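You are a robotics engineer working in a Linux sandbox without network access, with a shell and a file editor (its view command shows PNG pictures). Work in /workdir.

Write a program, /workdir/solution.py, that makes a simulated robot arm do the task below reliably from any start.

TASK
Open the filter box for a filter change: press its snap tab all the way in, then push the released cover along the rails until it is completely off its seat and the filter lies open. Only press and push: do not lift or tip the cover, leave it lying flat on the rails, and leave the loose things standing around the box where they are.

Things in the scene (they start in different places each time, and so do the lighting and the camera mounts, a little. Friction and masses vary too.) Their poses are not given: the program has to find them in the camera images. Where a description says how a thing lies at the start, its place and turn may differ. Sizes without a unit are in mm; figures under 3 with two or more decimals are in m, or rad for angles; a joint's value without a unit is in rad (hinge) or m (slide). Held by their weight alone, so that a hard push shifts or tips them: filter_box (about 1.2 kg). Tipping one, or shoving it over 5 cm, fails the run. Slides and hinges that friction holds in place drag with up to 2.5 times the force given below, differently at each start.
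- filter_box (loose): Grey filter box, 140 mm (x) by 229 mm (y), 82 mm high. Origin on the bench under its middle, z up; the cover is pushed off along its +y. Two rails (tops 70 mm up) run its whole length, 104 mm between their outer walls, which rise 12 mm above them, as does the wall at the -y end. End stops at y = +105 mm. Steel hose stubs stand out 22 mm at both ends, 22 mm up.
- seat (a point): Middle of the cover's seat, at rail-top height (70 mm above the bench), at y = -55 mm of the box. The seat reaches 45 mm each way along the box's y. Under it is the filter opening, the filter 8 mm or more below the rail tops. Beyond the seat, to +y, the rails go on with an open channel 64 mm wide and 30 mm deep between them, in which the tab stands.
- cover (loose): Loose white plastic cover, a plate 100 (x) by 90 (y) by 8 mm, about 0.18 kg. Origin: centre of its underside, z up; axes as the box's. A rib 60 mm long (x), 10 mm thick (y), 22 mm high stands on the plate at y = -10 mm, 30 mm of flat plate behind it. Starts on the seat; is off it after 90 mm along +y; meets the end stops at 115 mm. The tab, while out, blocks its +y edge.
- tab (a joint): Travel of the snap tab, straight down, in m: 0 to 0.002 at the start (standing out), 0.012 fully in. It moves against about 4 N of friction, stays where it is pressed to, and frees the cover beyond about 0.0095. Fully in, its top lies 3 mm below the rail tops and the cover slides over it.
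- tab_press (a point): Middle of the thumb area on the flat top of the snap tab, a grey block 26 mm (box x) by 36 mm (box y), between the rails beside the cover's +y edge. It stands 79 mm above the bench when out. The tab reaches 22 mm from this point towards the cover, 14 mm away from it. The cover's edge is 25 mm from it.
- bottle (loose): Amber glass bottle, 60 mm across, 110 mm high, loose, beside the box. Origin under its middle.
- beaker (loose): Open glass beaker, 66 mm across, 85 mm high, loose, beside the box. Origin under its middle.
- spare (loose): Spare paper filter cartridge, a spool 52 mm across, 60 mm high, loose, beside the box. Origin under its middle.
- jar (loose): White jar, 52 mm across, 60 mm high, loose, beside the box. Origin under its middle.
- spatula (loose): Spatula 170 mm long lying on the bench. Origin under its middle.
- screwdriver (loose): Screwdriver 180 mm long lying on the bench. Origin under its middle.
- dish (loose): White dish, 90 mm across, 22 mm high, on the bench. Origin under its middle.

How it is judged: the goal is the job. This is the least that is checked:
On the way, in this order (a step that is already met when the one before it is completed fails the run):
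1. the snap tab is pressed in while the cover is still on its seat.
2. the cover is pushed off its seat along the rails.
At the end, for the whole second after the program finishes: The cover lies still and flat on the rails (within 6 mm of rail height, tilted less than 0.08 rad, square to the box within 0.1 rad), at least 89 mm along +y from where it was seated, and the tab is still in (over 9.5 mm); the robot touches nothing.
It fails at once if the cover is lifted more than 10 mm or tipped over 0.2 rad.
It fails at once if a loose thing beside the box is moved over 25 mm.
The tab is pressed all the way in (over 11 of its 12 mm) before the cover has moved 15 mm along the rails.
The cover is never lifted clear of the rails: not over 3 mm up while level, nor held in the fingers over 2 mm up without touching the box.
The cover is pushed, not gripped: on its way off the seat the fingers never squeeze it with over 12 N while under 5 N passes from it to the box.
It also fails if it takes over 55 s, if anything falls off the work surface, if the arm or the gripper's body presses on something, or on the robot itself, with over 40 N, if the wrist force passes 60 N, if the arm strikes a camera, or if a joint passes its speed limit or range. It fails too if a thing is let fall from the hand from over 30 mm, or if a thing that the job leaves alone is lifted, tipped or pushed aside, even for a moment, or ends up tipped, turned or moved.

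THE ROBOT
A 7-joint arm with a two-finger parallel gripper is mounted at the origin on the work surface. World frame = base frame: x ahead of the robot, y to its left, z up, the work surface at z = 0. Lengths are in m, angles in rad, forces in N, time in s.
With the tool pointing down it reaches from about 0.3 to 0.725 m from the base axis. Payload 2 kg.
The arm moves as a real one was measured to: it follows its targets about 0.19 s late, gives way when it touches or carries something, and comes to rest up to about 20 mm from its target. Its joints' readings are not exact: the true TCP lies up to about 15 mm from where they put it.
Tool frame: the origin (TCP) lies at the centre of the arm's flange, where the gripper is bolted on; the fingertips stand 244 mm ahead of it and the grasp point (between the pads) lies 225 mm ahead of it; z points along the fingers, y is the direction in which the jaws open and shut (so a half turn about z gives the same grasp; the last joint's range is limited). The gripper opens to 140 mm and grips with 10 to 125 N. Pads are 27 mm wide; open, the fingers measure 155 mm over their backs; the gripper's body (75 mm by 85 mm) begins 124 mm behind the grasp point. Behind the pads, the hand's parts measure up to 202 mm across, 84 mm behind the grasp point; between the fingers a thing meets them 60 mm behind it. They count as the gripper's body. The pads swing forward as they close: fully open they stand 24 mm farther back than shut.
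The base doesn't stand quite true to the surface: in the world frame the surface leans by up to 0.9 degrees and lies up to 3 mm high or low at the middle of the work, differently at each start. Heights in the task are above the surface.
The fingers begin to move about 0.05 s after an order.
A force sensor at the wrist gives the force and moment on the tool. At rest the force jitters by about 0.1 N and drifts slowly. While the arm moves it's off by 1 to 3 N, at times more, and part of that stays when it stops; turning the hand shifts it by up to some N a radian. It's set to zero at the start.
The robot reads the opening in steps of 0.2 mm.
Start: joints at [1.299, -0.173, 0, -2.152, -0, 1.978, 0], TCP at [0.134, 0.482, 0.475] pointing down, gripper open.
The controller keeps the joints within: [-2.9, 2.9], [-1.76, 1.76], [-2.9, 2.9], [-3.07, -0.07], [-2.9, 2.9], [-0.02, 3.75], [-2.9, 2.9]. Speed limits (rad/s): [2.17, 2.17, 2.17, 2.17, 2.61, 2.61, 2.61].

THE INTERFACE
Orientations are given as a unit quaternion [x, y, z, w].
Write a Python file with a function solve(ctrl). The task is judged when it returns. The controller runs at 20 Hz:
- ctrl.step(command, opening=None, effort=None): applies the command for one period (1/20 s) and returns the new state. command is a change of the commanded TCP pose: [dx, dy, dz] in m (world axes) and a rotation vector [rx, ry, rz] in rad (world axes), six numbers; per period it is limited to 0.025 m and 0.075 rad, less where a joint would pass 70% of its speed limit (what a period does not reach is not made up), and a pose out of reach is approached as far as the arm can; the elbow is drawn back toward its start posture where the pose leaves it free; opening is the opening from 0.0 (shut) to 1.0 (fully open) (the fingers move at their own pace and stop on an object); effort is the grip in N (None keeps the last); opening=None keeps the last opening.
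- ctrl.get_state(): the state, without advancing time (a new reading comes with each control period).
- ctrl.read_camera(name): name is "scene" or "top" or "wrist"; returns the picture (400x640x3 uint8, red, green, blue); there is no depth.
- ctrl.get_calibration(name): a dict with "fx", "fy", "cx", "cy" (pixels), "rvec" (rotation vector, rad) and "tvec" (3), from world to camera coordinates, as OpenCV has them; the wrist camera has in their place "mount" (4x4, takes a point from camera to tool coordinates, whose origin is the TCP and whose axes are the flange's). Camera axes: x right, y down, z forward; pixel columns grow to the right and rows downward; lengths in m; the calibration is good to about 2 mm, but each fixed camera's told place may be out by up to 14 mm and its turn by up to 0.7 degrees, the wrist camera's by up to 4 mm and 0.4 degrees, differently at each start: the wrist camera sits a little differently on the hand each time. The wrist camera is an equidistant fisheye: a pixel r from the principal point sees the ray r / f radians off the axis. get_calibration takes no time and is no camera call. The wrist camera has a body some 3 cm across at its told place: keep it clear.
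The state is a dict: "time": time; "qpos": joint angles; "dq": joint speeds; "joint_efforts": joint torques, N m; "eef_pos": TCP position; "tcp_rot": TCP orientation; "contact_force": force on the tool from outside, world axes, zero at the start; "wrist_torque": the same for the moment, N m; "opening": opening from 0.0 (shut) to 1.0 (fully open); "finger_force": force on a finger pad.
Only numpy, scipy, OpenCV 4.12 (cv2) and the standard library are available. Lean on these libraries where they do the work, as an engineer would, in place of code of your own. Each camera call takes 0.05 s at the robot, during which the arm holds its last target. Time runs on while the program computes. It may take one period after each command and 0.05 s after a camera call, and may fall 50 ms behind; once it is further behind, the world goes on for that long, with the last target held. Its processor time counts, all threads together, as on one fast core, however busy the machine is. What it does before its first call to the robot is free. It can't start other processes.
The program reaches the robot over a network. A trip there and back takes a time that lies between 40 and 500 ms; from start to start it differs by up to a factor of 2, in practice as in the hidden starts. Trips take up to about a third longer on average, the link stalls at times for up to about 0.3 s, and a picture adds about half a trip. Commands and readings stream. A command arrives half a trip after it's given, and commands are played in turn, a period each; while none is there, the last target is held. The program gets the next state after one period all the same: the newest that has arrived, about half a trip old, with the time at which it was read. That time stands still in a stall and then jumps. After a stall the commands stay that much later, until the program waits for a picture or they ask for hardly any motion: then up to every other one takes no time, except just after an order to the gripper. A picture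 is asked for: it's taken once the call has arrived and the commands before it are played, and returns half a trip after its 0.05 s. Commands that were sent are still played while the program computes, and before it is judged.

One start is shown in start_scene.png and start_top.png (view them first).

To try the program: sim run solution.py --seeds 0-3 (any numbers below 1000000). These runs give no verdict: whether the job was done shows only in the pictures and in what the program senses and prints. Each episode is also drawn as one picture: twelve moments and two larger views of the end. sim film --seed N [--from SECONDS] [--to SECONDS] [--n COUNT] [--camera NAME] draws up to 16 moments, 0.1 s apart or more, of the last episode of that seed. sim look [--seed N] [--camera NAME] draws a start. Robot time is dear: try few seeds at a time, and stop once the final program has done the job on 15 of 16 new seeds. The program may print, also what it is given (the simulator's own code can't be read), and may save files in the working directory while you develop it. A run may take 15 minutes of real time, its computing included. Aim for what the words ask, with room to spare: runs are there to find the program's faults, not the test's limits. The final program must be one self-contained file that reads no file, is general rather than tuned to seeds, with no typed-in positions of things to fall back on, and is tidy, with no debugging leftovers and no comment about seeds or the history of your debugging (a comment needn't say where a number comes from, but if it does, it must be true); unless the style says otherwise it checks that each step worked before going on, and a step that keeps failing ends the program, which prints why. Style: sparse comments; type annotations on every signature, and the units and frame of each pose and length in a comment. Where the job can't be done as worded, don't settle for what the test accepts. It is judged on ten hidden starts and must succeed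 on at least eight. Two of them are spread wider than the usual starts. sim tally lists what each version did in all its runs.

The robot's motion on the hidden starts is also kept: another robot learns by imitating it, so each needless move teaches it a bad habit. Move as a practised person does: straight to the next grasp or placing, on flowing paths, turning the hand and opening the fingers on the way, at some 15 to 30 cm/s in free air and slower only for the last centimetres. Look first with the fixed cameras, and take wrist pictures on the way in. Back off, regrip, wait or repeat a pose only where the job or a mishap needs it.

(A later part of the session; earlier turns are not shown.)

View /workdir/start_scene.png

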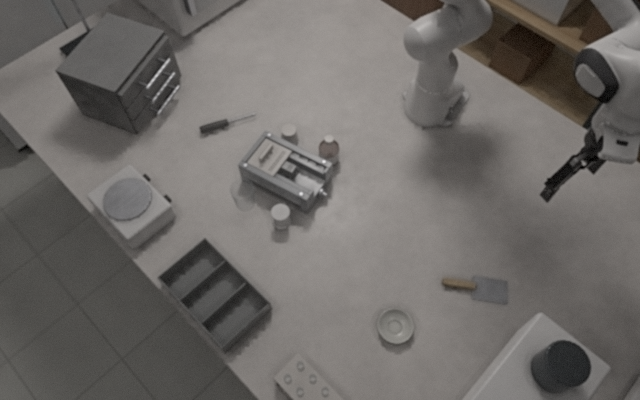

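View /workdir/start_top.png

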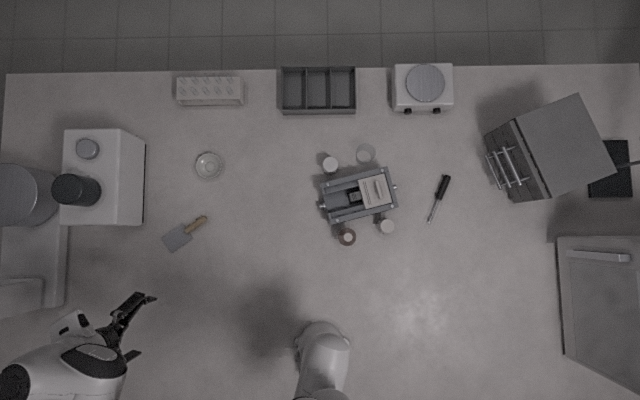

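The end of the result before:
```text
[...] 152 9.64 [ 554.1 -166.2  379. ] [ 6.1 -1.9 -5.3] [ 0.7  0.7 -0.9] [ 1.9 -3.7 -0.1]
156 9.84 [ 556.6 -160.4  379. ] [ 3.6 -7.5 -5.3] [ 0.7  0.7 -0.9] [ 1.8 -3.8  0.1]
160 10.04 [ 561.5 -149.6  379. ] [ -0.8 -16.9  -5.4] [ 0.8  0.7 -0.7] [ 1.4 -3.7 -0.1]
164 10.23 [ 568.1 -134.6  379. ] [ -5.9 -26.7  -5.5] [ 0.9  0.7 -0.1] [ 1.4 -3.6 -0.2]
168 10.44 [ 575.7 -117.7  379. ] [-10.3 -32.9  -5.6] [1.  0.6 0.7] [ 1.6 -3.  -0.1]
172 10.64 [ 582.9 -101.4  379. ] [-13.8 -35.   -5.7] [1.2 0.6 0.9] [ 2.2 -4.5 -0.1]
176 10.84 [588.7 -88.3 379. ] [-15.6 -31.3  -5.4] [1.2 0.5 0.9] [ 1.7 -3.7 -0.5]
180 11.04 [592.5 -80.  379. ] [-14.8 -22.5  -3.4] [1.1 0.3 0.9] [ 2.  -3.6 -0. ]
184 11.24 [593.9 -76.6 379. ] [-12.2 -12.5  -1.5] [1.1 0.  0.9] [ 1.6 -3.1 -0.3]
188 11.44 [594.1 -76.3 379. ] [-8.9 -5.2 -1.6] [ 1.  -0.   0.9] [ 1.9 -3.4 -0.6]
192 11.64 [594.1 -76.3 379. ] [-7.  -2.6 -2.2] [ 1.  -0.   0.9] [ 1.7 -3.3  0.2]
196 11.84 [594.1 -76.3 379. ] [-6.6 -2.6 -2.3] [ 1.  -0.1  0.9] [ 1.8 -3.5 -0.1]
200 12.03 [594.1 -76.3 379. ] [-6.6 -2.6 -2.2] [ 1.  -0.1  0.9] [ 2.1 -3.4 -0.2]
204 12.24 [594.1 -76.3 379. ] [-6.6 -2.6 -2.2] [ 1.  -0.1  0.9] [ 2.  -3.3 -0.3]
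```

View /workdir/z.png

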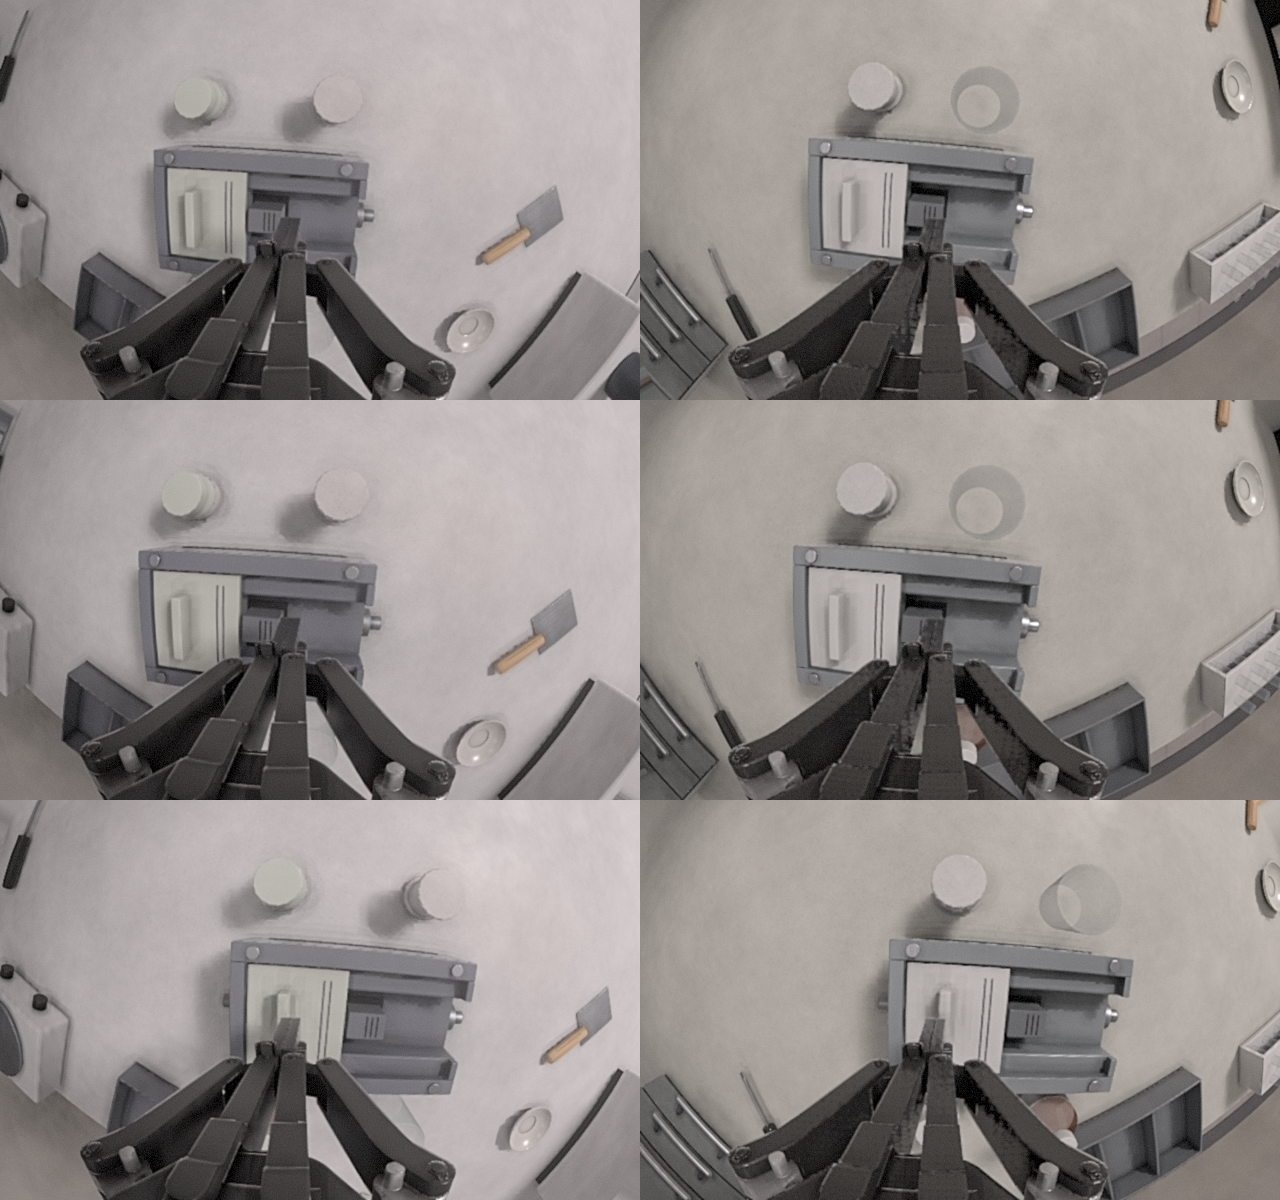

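```bash
cd /workdir; cat > t3.py <<'E'
import pickle,cv2,numpy as np
from scipy.spatial.transform import Rotation as R
from scipy.optimize import least_squares
D=[pickle.load(open(f'data/h{i}.pkl','rb')) for i in (0,1)]
def proj(P,s,c):
    T=np.eye(4);T[:3,:3]=R.from_quat(s['tcp_rot']).as_matrix();T[:3,3]=s['eef_pos']
    M=np.linalg.inv(T@c['mount']);q=P@M[:3,:3].T+M[:3,3];r=np.hypot(q[...,0],q[...,1]);th=np.arctan2(r,q[...,2])
    return c['fx']*(th/r)[...,None]*q[...,:2]+[c['cx'],c['cy']]
def W(P,b): return P@R.from_euler('z',b[3]).as_matrix().T+b[:3]
out=[]
for d,px in zip(D,[[(232,141),(476,163),(455,293),(247,164),(349,171)],[(250,140),(493,161),(476,291),(267,162),(369,170)]]):
    im,s,_=d['pics'][3];c=d['c_wrist']
    P=np.array([(-.07,-.1145,.082),(-.07,.1145,.082),(.07,.1145,.082),(-.05,-.1,.078),(-.05,-.01,.078)])
    f=least_squares(lambda b:(proj(W(P,b),s,c)-px).ravel(),[*d['box'][:2],0,d['box'][2]]);print(f.x,f.fun.round(1))
    for k in (1,3):
        im,s,_=d['pics'][k]
        y,x=np.meshgrid(np.arange(-.13,.13,1/3000),np.arange(-.085,.085,1/3000))
        uv=proj(W(np.stack([x,y,x*0+.08],-1),f.x),s,c).astype(np.float32)
        g=cv2.remap(im[...,::-1],uv[...,0],uv[...,1],cv2.INTER_CUBIC)
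        g=np.clip((g-40.)*1.6,0,255).astype(np.uint8)
        g[::30,::30]=(0,0,255);g[1::30,::30]=(0,0,255)
        out.append(g)
cv2.imwrite('z.png',np.vstack([np.hstack(out[:2]),np.hstack(out[2:])]))
E
python3 t3.py
```

View /workdir/z.png

```text
[0.58529628 0.07043505 0.00514992 0.44597231] [-0.1  1.   2.7 -1.4 -2.7  0.   1.   0.4 -0.9 -0.4]
[ 0.59402368 -0.10381828  0.01045918 -0.48739991] [ 0.3  0.6  3.1 -2.3 -4.3  0.1 -0.1  1.8  0.7 -0.9]
```

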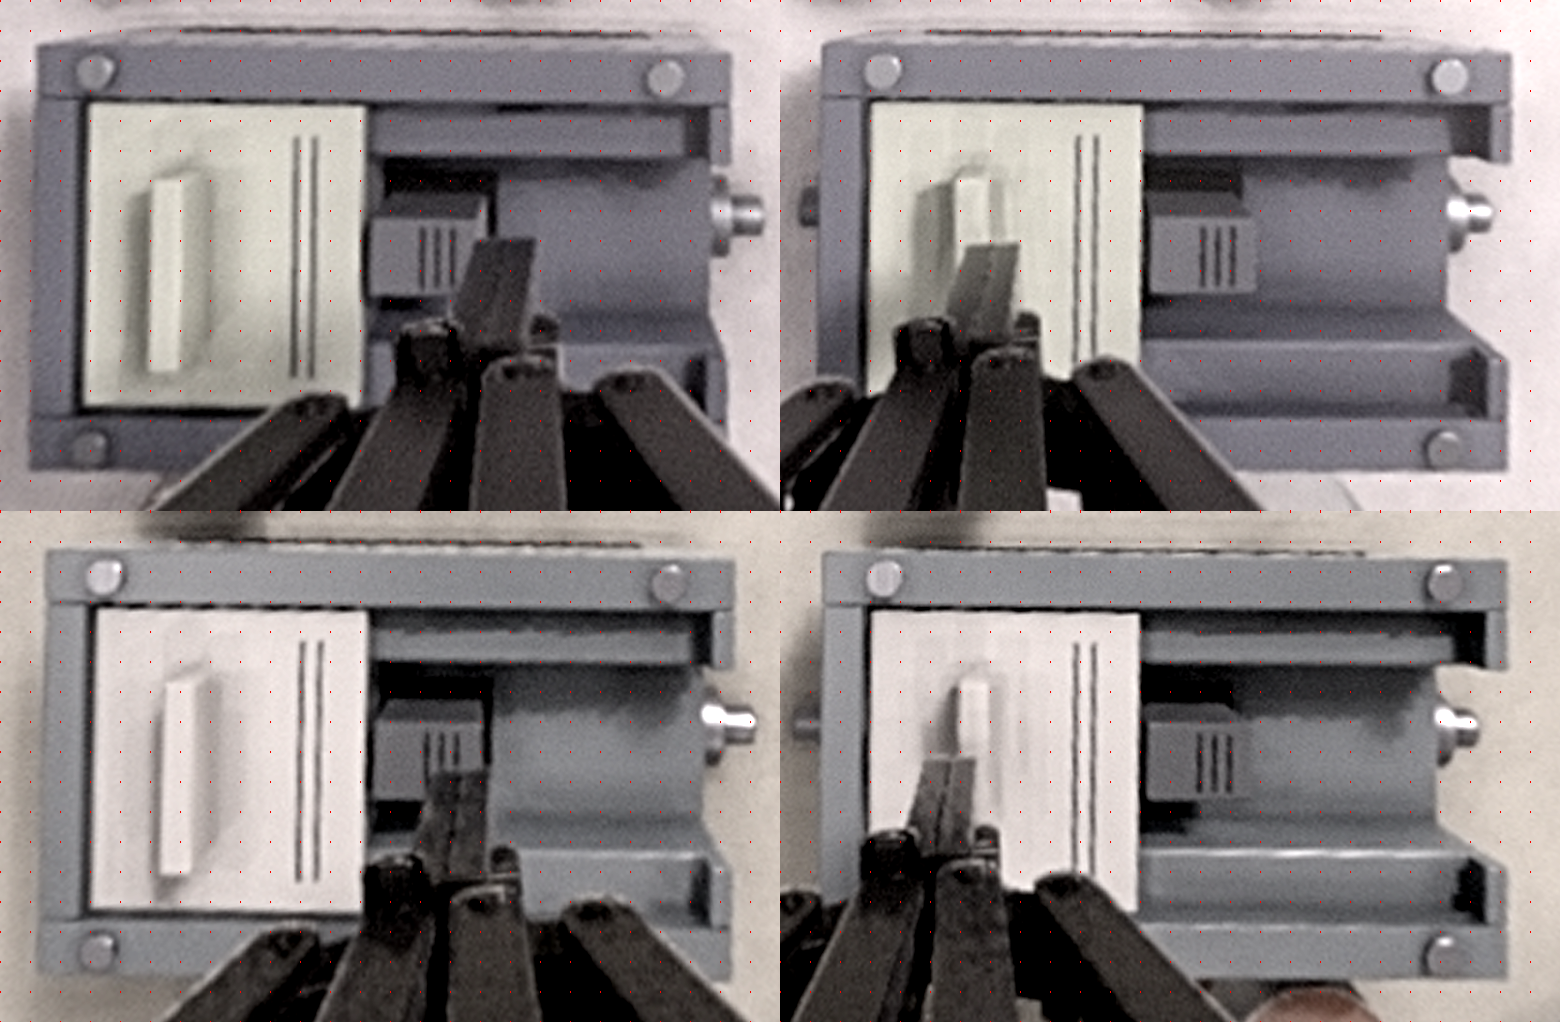

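```bash
cd /workdir; for s in $(seq 3 17); do sim look --seed $s --camera scene >/dev/null; cp pics/look_$s.png data/scene_$s.png; done
cat > vis.py <<'E'
"""Open the filter box: press its snap tab in, then push the cover off its seat.

Lengths are in m, angles in rad, forces in N, times in s. The world frame is the robot's
base frame; the box frame has its origin under the box, z up and +y along the push.
"""
from dataclasses import dataclass
from typing import Any

import cv2
import numpy as np
from scipy.ndimage import map_coordinates
from scipy.optimize import least_squares
from scipy.spatial.transform import Rotation

Array = np.ndarray
State = dict[str, Any]

# Box frame, m.
WALL_TOP, PLATE_TOP = 0.082, 0.078

# Edges: (x0, y0), (x1, y1) in the box frame, m, with the brighter side on the left.
COVER_EDGES = [((-0.05, -0.1), (0.05, -0.1)), ((0.05, -0.1), (0.05, -0.01)),
               ((0.05, -0.01), (-0.05, -0.01)), ((-0.05, -0.01), (-0.05, -0.1))]
WALL_EDGES = [((0.07, -0.116), (-0.07, -0.116)), ((-0.07, -0.116), (-0.07, 0.113)),
              ((-0.07, 0.113), (-0.032, 0.113)), ((0.032, 0.113), (0.07, 0.113)),
              ((0.07, 0.113), (0.07, -0.116))]
# Where the shut hand covers the wrist picture, px.
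HAND_OUTLINE = np.array([(272, 206), (314, 206), (318, 246), (345, 250), (470, 350), (470, 400),
                         (65, 400), (65, 340), (222, 248), (248, 234), (264, 232)], np.int32)


class Failure(Exception):
    """A step of the job could not be done."""


@dataclass
class Box:
    origin: Array  # world frame, m
    yaw: float  # about world z, rad
    slide: float = 0.0  # the cover's travel from its seat along the box's y, m

    def to_world(self, points: Any) -> Array:
        """Box frame to world frame, m."""
        return np.asarray(points) @ Rotation.from_euler("z", self.yaw).as_matrix().T + self.origin

    def to_box(self, points: Array) -> Array:
        """World frame to box frame, m."""
        return (points - self.origin) @ Rotation.from_euler("z", self.yaw).as_matrix()


def sample_edges(edges: list, height: float) -> tuple[Array, Array]:
    """Points (box frame, m) along the edges at that height, and normals to the bright side."""
    points, normals = [], []
    for start, end in np.array(edges):
        length = np.linalg.norm(end - start)
        along = (end - start) / length
        for s in np.arange(0.004, length - 0.003, 0.003):
            points.append([*(start + s * along), height])
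            normals.append([-along[1], along[0], 0.0])
    return np.array(points), np.array(normals)


COVER_POINTS, COVER_NORMALS = sample_edges(COVER_EDGES, PLATE_TOP)
WALL_POINTS, WALL_NORMALS = sample_edges(WALL_EDGES, WALL_TOP)
NORMALS = np.vstack([COVER_NORMALS, WALL_NORMALS])
ON_COVER = np.arange(len(NORMALS)) < len(COVER_POINTS)


def edge_points(slide: float) -> Array:
    """All edge points (box frame, m) with the cover slid that far, m."""
    return np.vstack([COVER_POINTS + [0.0, slide, 0.0], WALL_POINTS])


class View:
    """One picture together with its camera's pose."""

    def __init__(self, picture: Array, calibration: dict[str, Any], state: State) -> None:
        grey = cv2.cvtColor(picture, cv2.COLOR_RGB2GRAY).astype(np.float32)
        self.shade = cv2.GaussianBlur(np.log(grey + 10), (0, 0), 0.7)
        self.clear = np.ones(grey.shape, np.float32)
        self.focal = np.array([calibration["fx"], calibration["fy"]])
        self.centre = np.array([calibration["cx"], calibration["cy"]])
        self.fisheye = "mount" in calibration
        pose = np.eye(4)  # world to camera, m
        if self.fisheye:
            pose[:3, :3] = Rotation.from_quat(state["tcp_rot"]).as_matrix()
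            pose[:3, 3] = state["eef_pos"]
            pose = np.linalg.inv(pose @ calibration["mount"])
            cv2.fillPoly(self.clear, [HAND_OUTLINE], 0)
        else:
            pose[:3, :3] = Rotation.from_rotvec(calibration["rvec"]).as_matrix()
            pose[:3, 3] = calibration["tvec"]
        self.pose = pose

    def project(self, points: Array) -> Array:
        """World points, m, to pixels."""
        ray = points @ self.pose[:3, :3].T + self.pose[:3, 3]
        if self.fisheye:
            radius = np.maximum(np.hypot(ray[..., 0], ray[..., 1]), 1e-9)
            scale = np.arctan2(radius, ray[..., 2]) / radius
        else:
            scale = 1 / ray[..., 2]
        return ray[..., :2] * scale[..., None] * self.focal + self.centre

    def gradients(self, xs: Array, ys: Array) -> Array:
        """Edge directions on the grid xs, ys (world frame, m) at the height of the box's top."""
        x, y = np.meshgrid(xs, ys)
        pixels = self.project(np.dstack([x, y, np.full_like(x, PLATE_TOP)])).astype(np.float32)
        shade = cv2.remap(self.shade, pixels, None, cv2.INTER_LINEAR, borderMode=cv2.BORDER_REPLICATE)
        clear = cv2.erode(cv2.remap(self.clear, pixels, None, cv2.INTER_NEAREST), None)
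        slope = np.dstack([cv2.Sobel(shade, -1, 1, 0), cv2.Sobel(shade, -1, 0, 1)])
        slope *= clear[..., None] / (np.linalg.norm(slope, axis=2, keepdims=True) + 0.3)
        return cv2.GaussianBlur(slope, (0, 0), 0.7)


def search(view: View, around: Array, reach: float, yaws: Array, cell: float) -> list[tuple[float, Box]]:
    """The best place of the shut box for each yaw, best first, within reach (m) of around
    (world x, y, m) on a grid of that cell size (m), each with its score from 0 to 1."""
    half, span = round(0.14 / cell), round(reach / cell)
    grid = np.arange(-half - span, half + span + 1) * cell
    field = view.gradients(around[0] + grid, around[1] + grid)
    found = []
    for yaw in yaws:
        turned = Box(np.zeros(3), yaw)
        cells = np.rint(turned.to_world(edge_points(0.0))[:, :2] / cell).astype(int) + half
        normals = turned.to_world(NORMALS)[:, :2].astype(np.float32)
        scores = []
        for part in (ON_COVER, ~ON_COVER):
            template = np.zeros((2 * half + 1, 2 * half + 1, 2), np.float32)
            np.add.at(template, (cells[part, 1], cells[part, 0]), normals[part] / part.sum())
            scores.append(np.maximum(cv2.matchTemplate(field, template, cv2.TM_CCORR), 0))
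        _, score, _, at = cv2.minMaxLoc(np.sqrt(scores[0] * scores[1]))
        found.append((score, Box(np.append(around + (np.array(at) - span) * cell, 0.0), yaw)))
    return sorted(found, key=lambda entry: -entry[0])


def fit(view: View, guess: Box) -> tuple[Box, float]:
    """Fit the box and its cover to the edges of a wrist picture; also the share of edges met."""
    def as_box(p: Array) -> Box:
        return Box(p[:3], p[3], p[4])

    def misfit(p: Array) -> Array:
        pixels = view.project(as_box(p).to_world(edge_points(p[4])[seen]))
        return np.sum((pixels - target[seen]) * across[seen], axis=1)

    params = np.array([*guess.origin, guess.yaw, guess.slide])
    for reach in (9, 5, 3):
        box, points = as_box(params), edge_points(params[4])
        pixels = view.project(box.to_world(points))
        along = view.project(box.to_world(points + 0.001 * np.cross(NORMALS, [0, 0, 1]))) - pixels
        across = along[:, ::-1] * [1, -1] / np.linalg.norm(along, axis=1, keepdims=True)
        offsets = np.arange(-reach, reach + 0.1, 0.25)
        probes = (pixels[:, None] + offsets[:, None] * across[:, None]).T[::-1]
        slope = np.gradient(map_coordinates(view.shade, probes, order=1, mode="nearest").T, 0.25, axis=1)
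        clear = map_coordinates(view.clear, probes, order=0).T.all(axis=1)
        target = pixels + offsets[slope.argmax(axis=1), None] * across
        seen = clear & (slope.max(axis=1) > 0.03)
        if min(seen[ON_COVER].sum(), seen[~ON_COVER].sum()) < 20:
            return guess, 0.0
        params = least_squares(misfit, params, loss="cauchy", f_scale=reach / 4,
                               x_scale=[1, 1, 1, 10, 1], max_nfev=15).x
    met = np.zeros(len(seen), bool)
    met[seen] = np.abs(misfit(params)) < 2
    return as_box(params), min(met[clear & part].mean() for part in (ON_COVER, ~ON_COVER))
E
cat > t4.py <<'E'
from vis import *
import pickle,time
np.set_printoptions(suppress=True,precision=4,linewidth=200)
D=[pickle.load(open(f'data/h{i}.pkl','rb')) for i in (0,1)]
Y=np.radians(np.arange(-180,180,8))
for s in range(3,18):
  o=[s]
  for n in('top','scene'):
    v=View(cv2.imread(f'data/{n}_{s}.png')[...,::-1].copy(),D[0]['c_'+n],None);t=time.process_time()
    r=search(v,np.array([.5,0]),.42,Y,.006);b=r[0][1]
    oth=[x for x in r if np.linalg.norm(x[1].origin-b.origin)>.04 or abs(x[1].yaw-b.yaw)>.5][0]
    o+=[round(r[0][0],2),b.origin[:2],round(b.yaw,2),round(oth[0],2),round(time.process_time()-t,2)]
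  print(*o)
out=[]
for d in D:
  for k,(im,s,_) in enumerate(d['pics']):
    t=time.process_time();v=View(im,d['c_wrist'],s)
    r=search(v,np.array(d['box'][:2]),.06,d['box'][2]+np.radians(np.arange(-12,13,3)),.004)
    t1=time.process_time();b,q=fit(v,r[0][1]);print(round(r[0][0],2),r[0][1],b,q,t1-t,time.process_time()-t1)
    if k in(0,3):
      g=cv2.resize(im[...,::-1],None,fx=2,fy=2)
      for p in v.project(b.to_world(edge_points(b.slide))):cv2.circle(g,tuple((p*2+.5).round().astype(int)),1,(0,0,255),-1)
      cv2.polylines(g,[HAND_OUTLINE*2],True,(0,255,0));out.append(g[220:800,220:1020])
cv2.imwrite('z.png',np.vstack([np.hstack(out[:2]),np.hstack(out[2:])]))
E
python3 t4.py
```

View /workdir/z.png

```text
3 0.48 [ 0.56  -0.066] -0.35 0.44 0.2 0.45 [0.41  0.024] -2.72 0.4 0.19
4 0.38 [ 0.584 -0.09 ] 0.07 0.34 0.19 0.39 [ 0.176 -0.204] 2.3 0.39 0.19
5 0.45 [ 0.836 -0.012] -0.07 0.4 0.19 0.46 [ 0.248 -0.21 ] -2.3 0.43 0.19
6 0.44 [0.512 0.072] -0.21 0.38 0.19 0.45 [ 0.518 -0.024] -2.58 0.41 0.19
7 0.5 [0.44  0.078] -0.21 0.36 0.19 0.35 [ 0.248 -0.24 ] -2.44 0.35 0.19
8 0.43 [0.392 0.084] 1.33 0.37 0.19 0.47 [ 0.602 -0.012] -2.58 0.42 0.2
9 0.46 [0.536 0.228] 0.35 0.39 0.19 0.45 [ 0.14  -0.114] -0.91 0.38 0.19
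10 0.53 [0.494 0.03 ] 0.35 0.51 0.19 0.43 [0.512 0.018] -2.02 0.41 0.19
11 0.4 [0.872 0.006] -0.07 0.38 0.19 0.39 [ 0.344 -0.36 ] -0.77 0.38 0.19
12 0.46 [ 0.842 -0.006] -0.07 0.42 0.19 0.44 [ 0.248 -0.222] -2.3 0.4 0.19
13 0.39 [0.434 0.234] -0.35 0.36 0.19 0.4 [ 0.674 -0.066] -2.58 0.39 0.19
14 0.38 [0.584 0.072] 3.0 0.38 0.2 0.46 [ 0.53  -0.144] -2.58 0.38 0.19
15 0.46 [0.506 0.066] 0.35 0.36 0.19 0.44 [ 0.122 -0.126] -0.91 0.42 0.18
16 0.48 [ 0.524 -0.012] -0.49 0.36 0.19 0.41 [ 0.128 -0.102] -0.91 0.4 0.19
17 0.58 [0.422 0.102] -0.21 0.44 0.19 0.4 [ 0.146 -0.096] -0.77 0.35 0.19
0.36 Box(origin=array([0.592, 0.066, 0.   ]), yaw=np.float64(0.418879020478639), slide=0.0) Box(origin=array([0.5835, 0.0692, 0.0111]), yaw=np.float64(0.4697075326092588), slide=np.float64(0.0010201194458174506)) 0.7407407407407407 0.02132414799999971 0.016380206000000008
0.35 Box(origin=array([0.588, 0.066, 0.   ]), yaw=np.float64(0.4712388980384689), slide=0.0) Box(origin=array([0.582 , 0.0695, 0.0109]), yaw=np.float64(0.46793291183820884), slide=np.float64(0.000779312322715722)) 0.6956521739130435 0.02178427900000024 0.015071924999999986
0.35 Box(origin=array([0.588, 0.066, 0.   ]), yaw=np.float64(0.4712388980384689), slide=0.0) Box(origin=array([0.5824, 0.0701, 0.0106]), yaw=np.float64(0.4657326829443729), slide=np.float64(0.0007414409795034563)) 0.7575757575757576 0.021175977999999596 0.015813026000000008
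0.32 Box(origin=array([0.588, 0.07 , 0.   ]), yaw=np.float64(0.418879020478639), slide=0.0) Box(origin=array([0.5861, 0.0694, 0.0056]), yaw=np.float64(0.43369840001156534), slide=np.float64(0.0012375439452338164)) 0.9440559440559441 0.02152249099999981 0.016877947000000226
0.38 Box(origin=array([0.588, 0.066, 0.   ]), yaw=np.float64(0.4712388980384689), slide=0.0) Box(origin=array([0.5828, 0.0695, 0.0105]), yaw=np.float64(0.46041122401289136), slide=np.float64(0.0007274884421681389)) 0.7697841726618705 0.0217402179999997 0.014773845999999757
0.24 Box(origin=array([ 0.604, -0.114,  0.   ]), yaw=np.float64(-0.5759586531581288), slide=0.0) Box(origin=array([ 0.609 , -0.1178,  0.0001]), yaw=np.float64(-0.5110195583180318), slide=np.float64(0.0007779696929847372)) 0.4225352112676056 0.02112421799999975 0.01487185499999999
0.25 Box(origin=array([ 0.6  , -0.114,  0.   ]), yaw=np.float64(-0.5759586531581288), slide=0.0) Box(origin=array([ 0.5993, -0.1113,  0.0088]), yaw=np.float64(-0.5937548158242488), slide=np.float64(0.0032920702716475146)) 0.35714285714285715 0.021113197000000028 0.020831708000000226
0.27 Box(origin=array([ 0.6  , -0.114,  0.   ]), yaw=np.float64(-0.5759586531581288), slide=0.0) Box(origin=array([ 0.5976, -0.1163, -0.002 ]), yaw=np.float64(-0.5955714629195692), slide=np.float64(0.005048386118118283)) 0.3851851851851852 0.020559196999999862 0.017034286999999537
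0.22 Box(origin=array([ 0.584, -0.098,  0.   ]), yaw=np.float64(-0.5235987755982989), slide=0.0) Box(origin=array([ 0.5729, -0.0986,  0.0136]), yaw=np.float64(-0.5031592367005847), slide=np.float64(0.0052164945979708355)) 0.30246913580246915 0.02109898799999943 0.014395915000000592
0.25 Box(origin=array([ 0.6  , -0.114,  0.   ]), yaw=np.float64(-0.5759586531581288), slide=0.0) Box(origin=array([ 0.5977, -0.1162,  0.0014]), yaw=np.float64(-0.595824220364802), slide=np.float64(0.004978172934278229)) 0.3458646616541353 0.020572201000000234 0.018703206999999722
```

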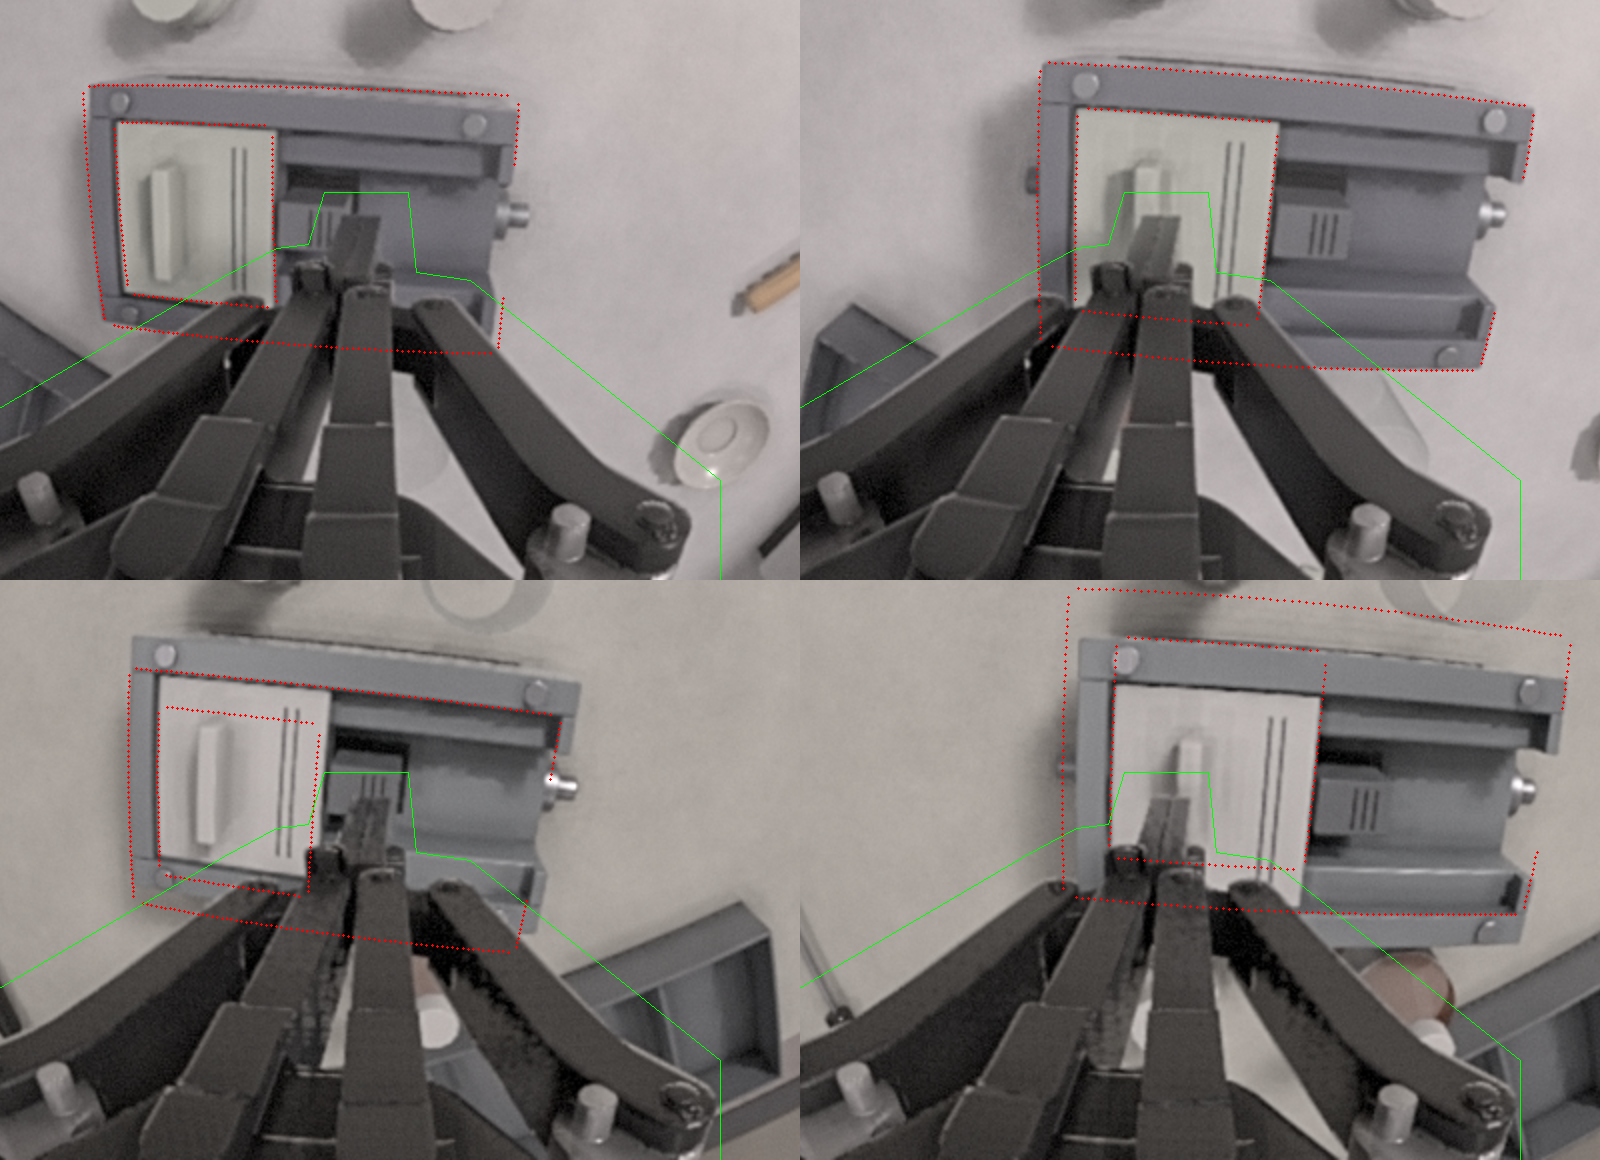

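```bash
cd /workdir; python3 - <<'E'
s=open('vis.py').read()
a=s.index('    def gradients');b=s.index('def fit(')
s=s[:a]+'''    def plan(self, xs: Array, ys: Array) -> tuple[Array, Array]:
        """The picture and its clear part on the grid xs, ys (world frame, m) at cover height."""
        x, y = np.meshgrid(xs, ys)
        pixels = self.project(np.dstack([x, y, np.full_like(x, PLATE_TOP)])).astype(np.float32)
        return (cv2.remap(self.grey, pixels, None, cv2.INTER_LINEAR),
                cv2.remap(self.clear, pixels, None, cv2.INTER_NEAREST))


def sketch(yaw: float, cell: float) -> tuple[Array, list[Array]]:
    """The shut box from above on a grid of that cell size (m), and two masks to compare it
    under: the box's top alone, and the box with a strip of bench."""
    half = round(0.15 / cell)
    gx, gy = np.meshgrid(*[np.arange(-half, half + 1) * cell] * 2)
    x, y = np.abs(np.cos(yaw) * gx + np.sin(yaw) * gy), np.cos(yaw) * gy - np.sin(yaw) * gx

    def patch(half_width: float, y0: float, y1: float) -> Array:
        depth = np.minimum(half_width - x, np.minimum(y - y0, y1 - y))
        return np.clip(depth / cell + 0.5, 0, 1).astype(np.float32)

    shades = (0.7 - 0.25 * patch(0.07, -0.116, 0.113) - 0.07 * patch(0.052, -0.102, 0.113)
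              + 0.37 * patch(0.05, -0.1, -0.01) - 0.12 * patch(0.032, -0.01, 0.03))
    return shades, [patch(0.066, -0.112, 0.108), patch(0.084, -0.128, 0.125)]


def correlate(grey: Array, clear: Array, shades: Array, mask: Array) -> Array:
    """Normalised correlation of shades with grey, over the cells that are clear and in the mask."""
    def total(image: Array, kernel: Array) -> Array:
        return cv2.matchTemplate(image * clear, kernel * mask, cv2.TM_CCORR)

    count = np.maximum(total(1, 1), 1)
    mean_g, mean_s = total(grey, 1) / count, total(1, shades) / count
    var_g = np.maximum(total(grey**2, 1) / count - mean_g**2, 0) + 0.02**2
    var_s = np.maximum(total(1, shades**2) / count - mean_s**2, 1e-4)
    score = (total(grey, shades) / count - mean_g * mean_s) / np.sqrt(var_g * var_s)
    return np.where(count > 0.5 * mask.sum(), np.maximum(score, 0), 0)


def search(view: View, around: Array, reach: float, yaws: Array, cell: float) -> list[tuple[float, Box]]:
    """The best place of the shut box for each yaw, best first, within reach (m) of around
    (world x, y, m) on a grid of that cell size (m), each with its score from 0 to 1."""
    half, span = round(0.15 / cell), round(reach / cell)
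    grid = np.arange(-half - span, half + span + 1) * cell
    grey, clear = view.plan(around[0] + grid, around[1] + grid)
    found = []
    for yaw in yaws:
        shades, masks = sketch(yaw, cell)
        inner, outer = (correlate(grey, clear, shades, mask) for mask in masks)
        _, score, _, at = cv2.minMaxLoc(np.sqrt(inner * outer))
        found.append((score, Box(np.append(around + (np.array(at) - span) * cell, 0.0), yaw)))
    return sorted(found, key=lambda entry: -entry[0])


'''+s[b:]
s=s.replace("grey = cv2.cvtColor(picture, cv2.COLOR_RGB2GRAY).astype(np.float32)\n        self.shade = cv2.GaussianBlur(np.log(grey + 10), (0, 0), 0.7)","grey = cv2.cvtColor(picture, cv2.COLOR_RGB2GRAY).astype(np.float32)\n        self.grey = cv2.GaussianBlur(grey / np.median(grey) * 0.7, (0, 0), 0.7)").replace('view.shade','view.grey').replace('> 0.03)','> 0.015)')
open('vis.py','w').write(s)
E
sed -i 's/-180,180,8/-180,180,12/; s/Y,.006/Y,.008/; s/-12,13,3/-12,13,4/' t4.py; python3 t4.py
```

View /workdir/z.png

```text
3 0.81 [ 0.564 -0.064] -0.42 0.74 0.06 0.75 [0.796 0.376] 0.21 0.75 0.06
4 0.74 [ 0.596 -0.088] 0.0 0.71 0.06 0.74 [0.764 0.368] 0.21 0.72 0.06
5 0.82 [ 0.564 -0.016] -0.42 0.7 0.06 0.74 [ 0.3   -0.304] 0.84 0.73 0.06
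6 0.82 [0.516 0.072] -0.21 0.75 0.06 0.74 [ 0.292 -0.344] 0.84 0.71 0.06
7 0.79 [0.436 0.08 ] -0.21 0.71 0.06 0.72 [ 0.356 -0.272] 0.84 0.72 0.06
8 0.74 [ 0.74 -0.08] -1.68 0.71 0.06 0.73 [ 0.268 -0.096] 2.3 0.7 0.06
9 0.83 [0.54  0.232] 0.21 0.7 0.06 0.71 [ 0.204 -0.128] -2.51 0.7 0.06
10 0.78 [0.5   0.032] 0.21 0.72 0.06 0.72 [ 0.892 -0.232] 2.51 0.71 0.06
11 0.79 [ 0.516 -0.056] -0.42 0.7 0.06 0.71 [ 0.268 -0.352] 0.84 0.69 0.06
12 0.8 [0.468 0.008] -0.42 0.69 0.06 0.73 [ 0.148 -0.168] -2.3 0.71 0.06
13 0.74 [0.452 0.224] -0.42 0.71 0.06 0.75 [0.836 0.328] -2.3 0.71 0.06
14 0.74 [0.884 0.128] -3.14 0.7 0.06 0.75 [ 0.292 -0.336] 0.84 0.74 0.06
15 0.72 [0.516 0.072] 0.21 0.72 0.06 0.72 [ 0.348 -0.296] 0.84 0.72 0.06
16 0.78 [ 0.532 -0.016] -0.42 0.74 0.06 0.73 [ 0.124 -0.176] -2.3 0.71 0.06
17 0.83 [0.42  0.104] -0.21 0.7 0.06 0.76 [0.82  0.344] -2.51 0.7 0.06
0.78 Box(origin=array([0.588, 0.066, 0.   ]), yaw=np.float64(0.45378560551852565), slide=0.0) Box(origin=array([0.5837, 0.0692, 0.0107]), yaw=np.float64(0.4675224371644818), slide=np.float64(0.0006091984827158335)) 0.7407407407407407 0.04299438600000016 0.01598923699999988
0.79 Box(origin=array([0.588, 0.07 , 0.   ]), yaw=np.float64(0.45378560551852565), slide=0.0) Box(origin=array([0.5719, 0.0838, 0.0163]), yaw=np.float64(0.43851786541697185), slide=np.float64(-0.014525437054885827)) 0.5869565217391305 0.0437029459999998 0.018988637000000086
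0.79 Box(origin=array([0.588, 0.066, 0.   ]), yaw=np.float64(0.45378560551852565), slide=0.0) Box(origin=array([0.5821, 0.0699, 0.0106]), yaw=np.float64(0.4658874077184919), slide=np.float64(0.0008271104149210595)) 0.6893939393939394 0.04251124599999967 0.013392304999999993
0.75 Box(origin=array([0.588, 0.07 , 0.   ]), yaw=np.float64(0.45378560551852565), slide=0.0) Box(origin=array([0.586 , 0.0695, 0.0059]), yaw=np.float64(0.43396772009283285), slide=np.float64(0.0010852367760190887)) 0.9440559440559441 0.04197380599999967 0.013806315000000069
0.79 Box(origin=array([0.588, 0.066, 0.   ]), yaw=np.float64(0.45378560551852565), slide=0.0) Box(origin=array([0.5829, 0.0696, 0.0102]), yaw=np.float64(0.4586717118484379), slide=np.float64(0.000639018970895445)) 0.7553956834532374 0.04331396700000001 0.014686254999999981
0.79 Box(origin=array([ 0.596, -0.106,  0.   ]), yaw=np.float64(-0.4886921905584123), slide=0.0) Box(origin=array([ 0.5942, -0.0971, -0.0081]), yaw=np.float64(-0.5035220002126634), slide=np.float64(-0.013661075926516164)) 0.3763440860215054 0.04301256699999989 0.015181164999999996
0.78 Box(origin=array([ 0.596, -0.106,  0.   ]), yaw=np.float64(-0.4886921905584123), slide=0.0) Box(origin=array([ 0.5971, -0.0851,  0.0188]), yaw=np.float64(-0.48688290419563524), slide=np.float64(-0.014524757861964234)) 0.624113475177305 0.043307318000000095 0.019875327999999914
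0.77 Box(origin=array([ 0.592, -0.106,  0.   ]), yaw=np.float64(-0.4886921905584123), slide=0.0) Box(origin=array([ 0.5907, -0.1011,  0.0133]), yaw=np.float64(-0.4711311129075243), slide=np.float64(0.0009053897958325737)) 0.6716417910447762 0.04367670600000029 0.014347856000000103
0.72 Box(origin=array([ 0.596, -0.102,  0.   ]), yaw=np.float64(-0.4886921905584123), slide=0.0) Box(origin=array([ 0.59  , -0.1069,  0.0144]), yaw=np.float64(-0.4862549867331987), slide=np.float64(0.004038040768300011)) 0.6554054054054054 0.04306564600000007 0.01801198699999995
0.76 Box(origin=array([ 0.592, -0.106,  0.   ]), yaw=np.float64(-0.4886921905584123), slide=0.0) Box(origin=array([ 0.5901, -0.1012,  0.0142]), yaw=np.float64(-0.4662360883058802), slide=np.float64(0.001141689957882319)) 0.5939849624060151 0.0438295270000002 0.01719088599999985
```

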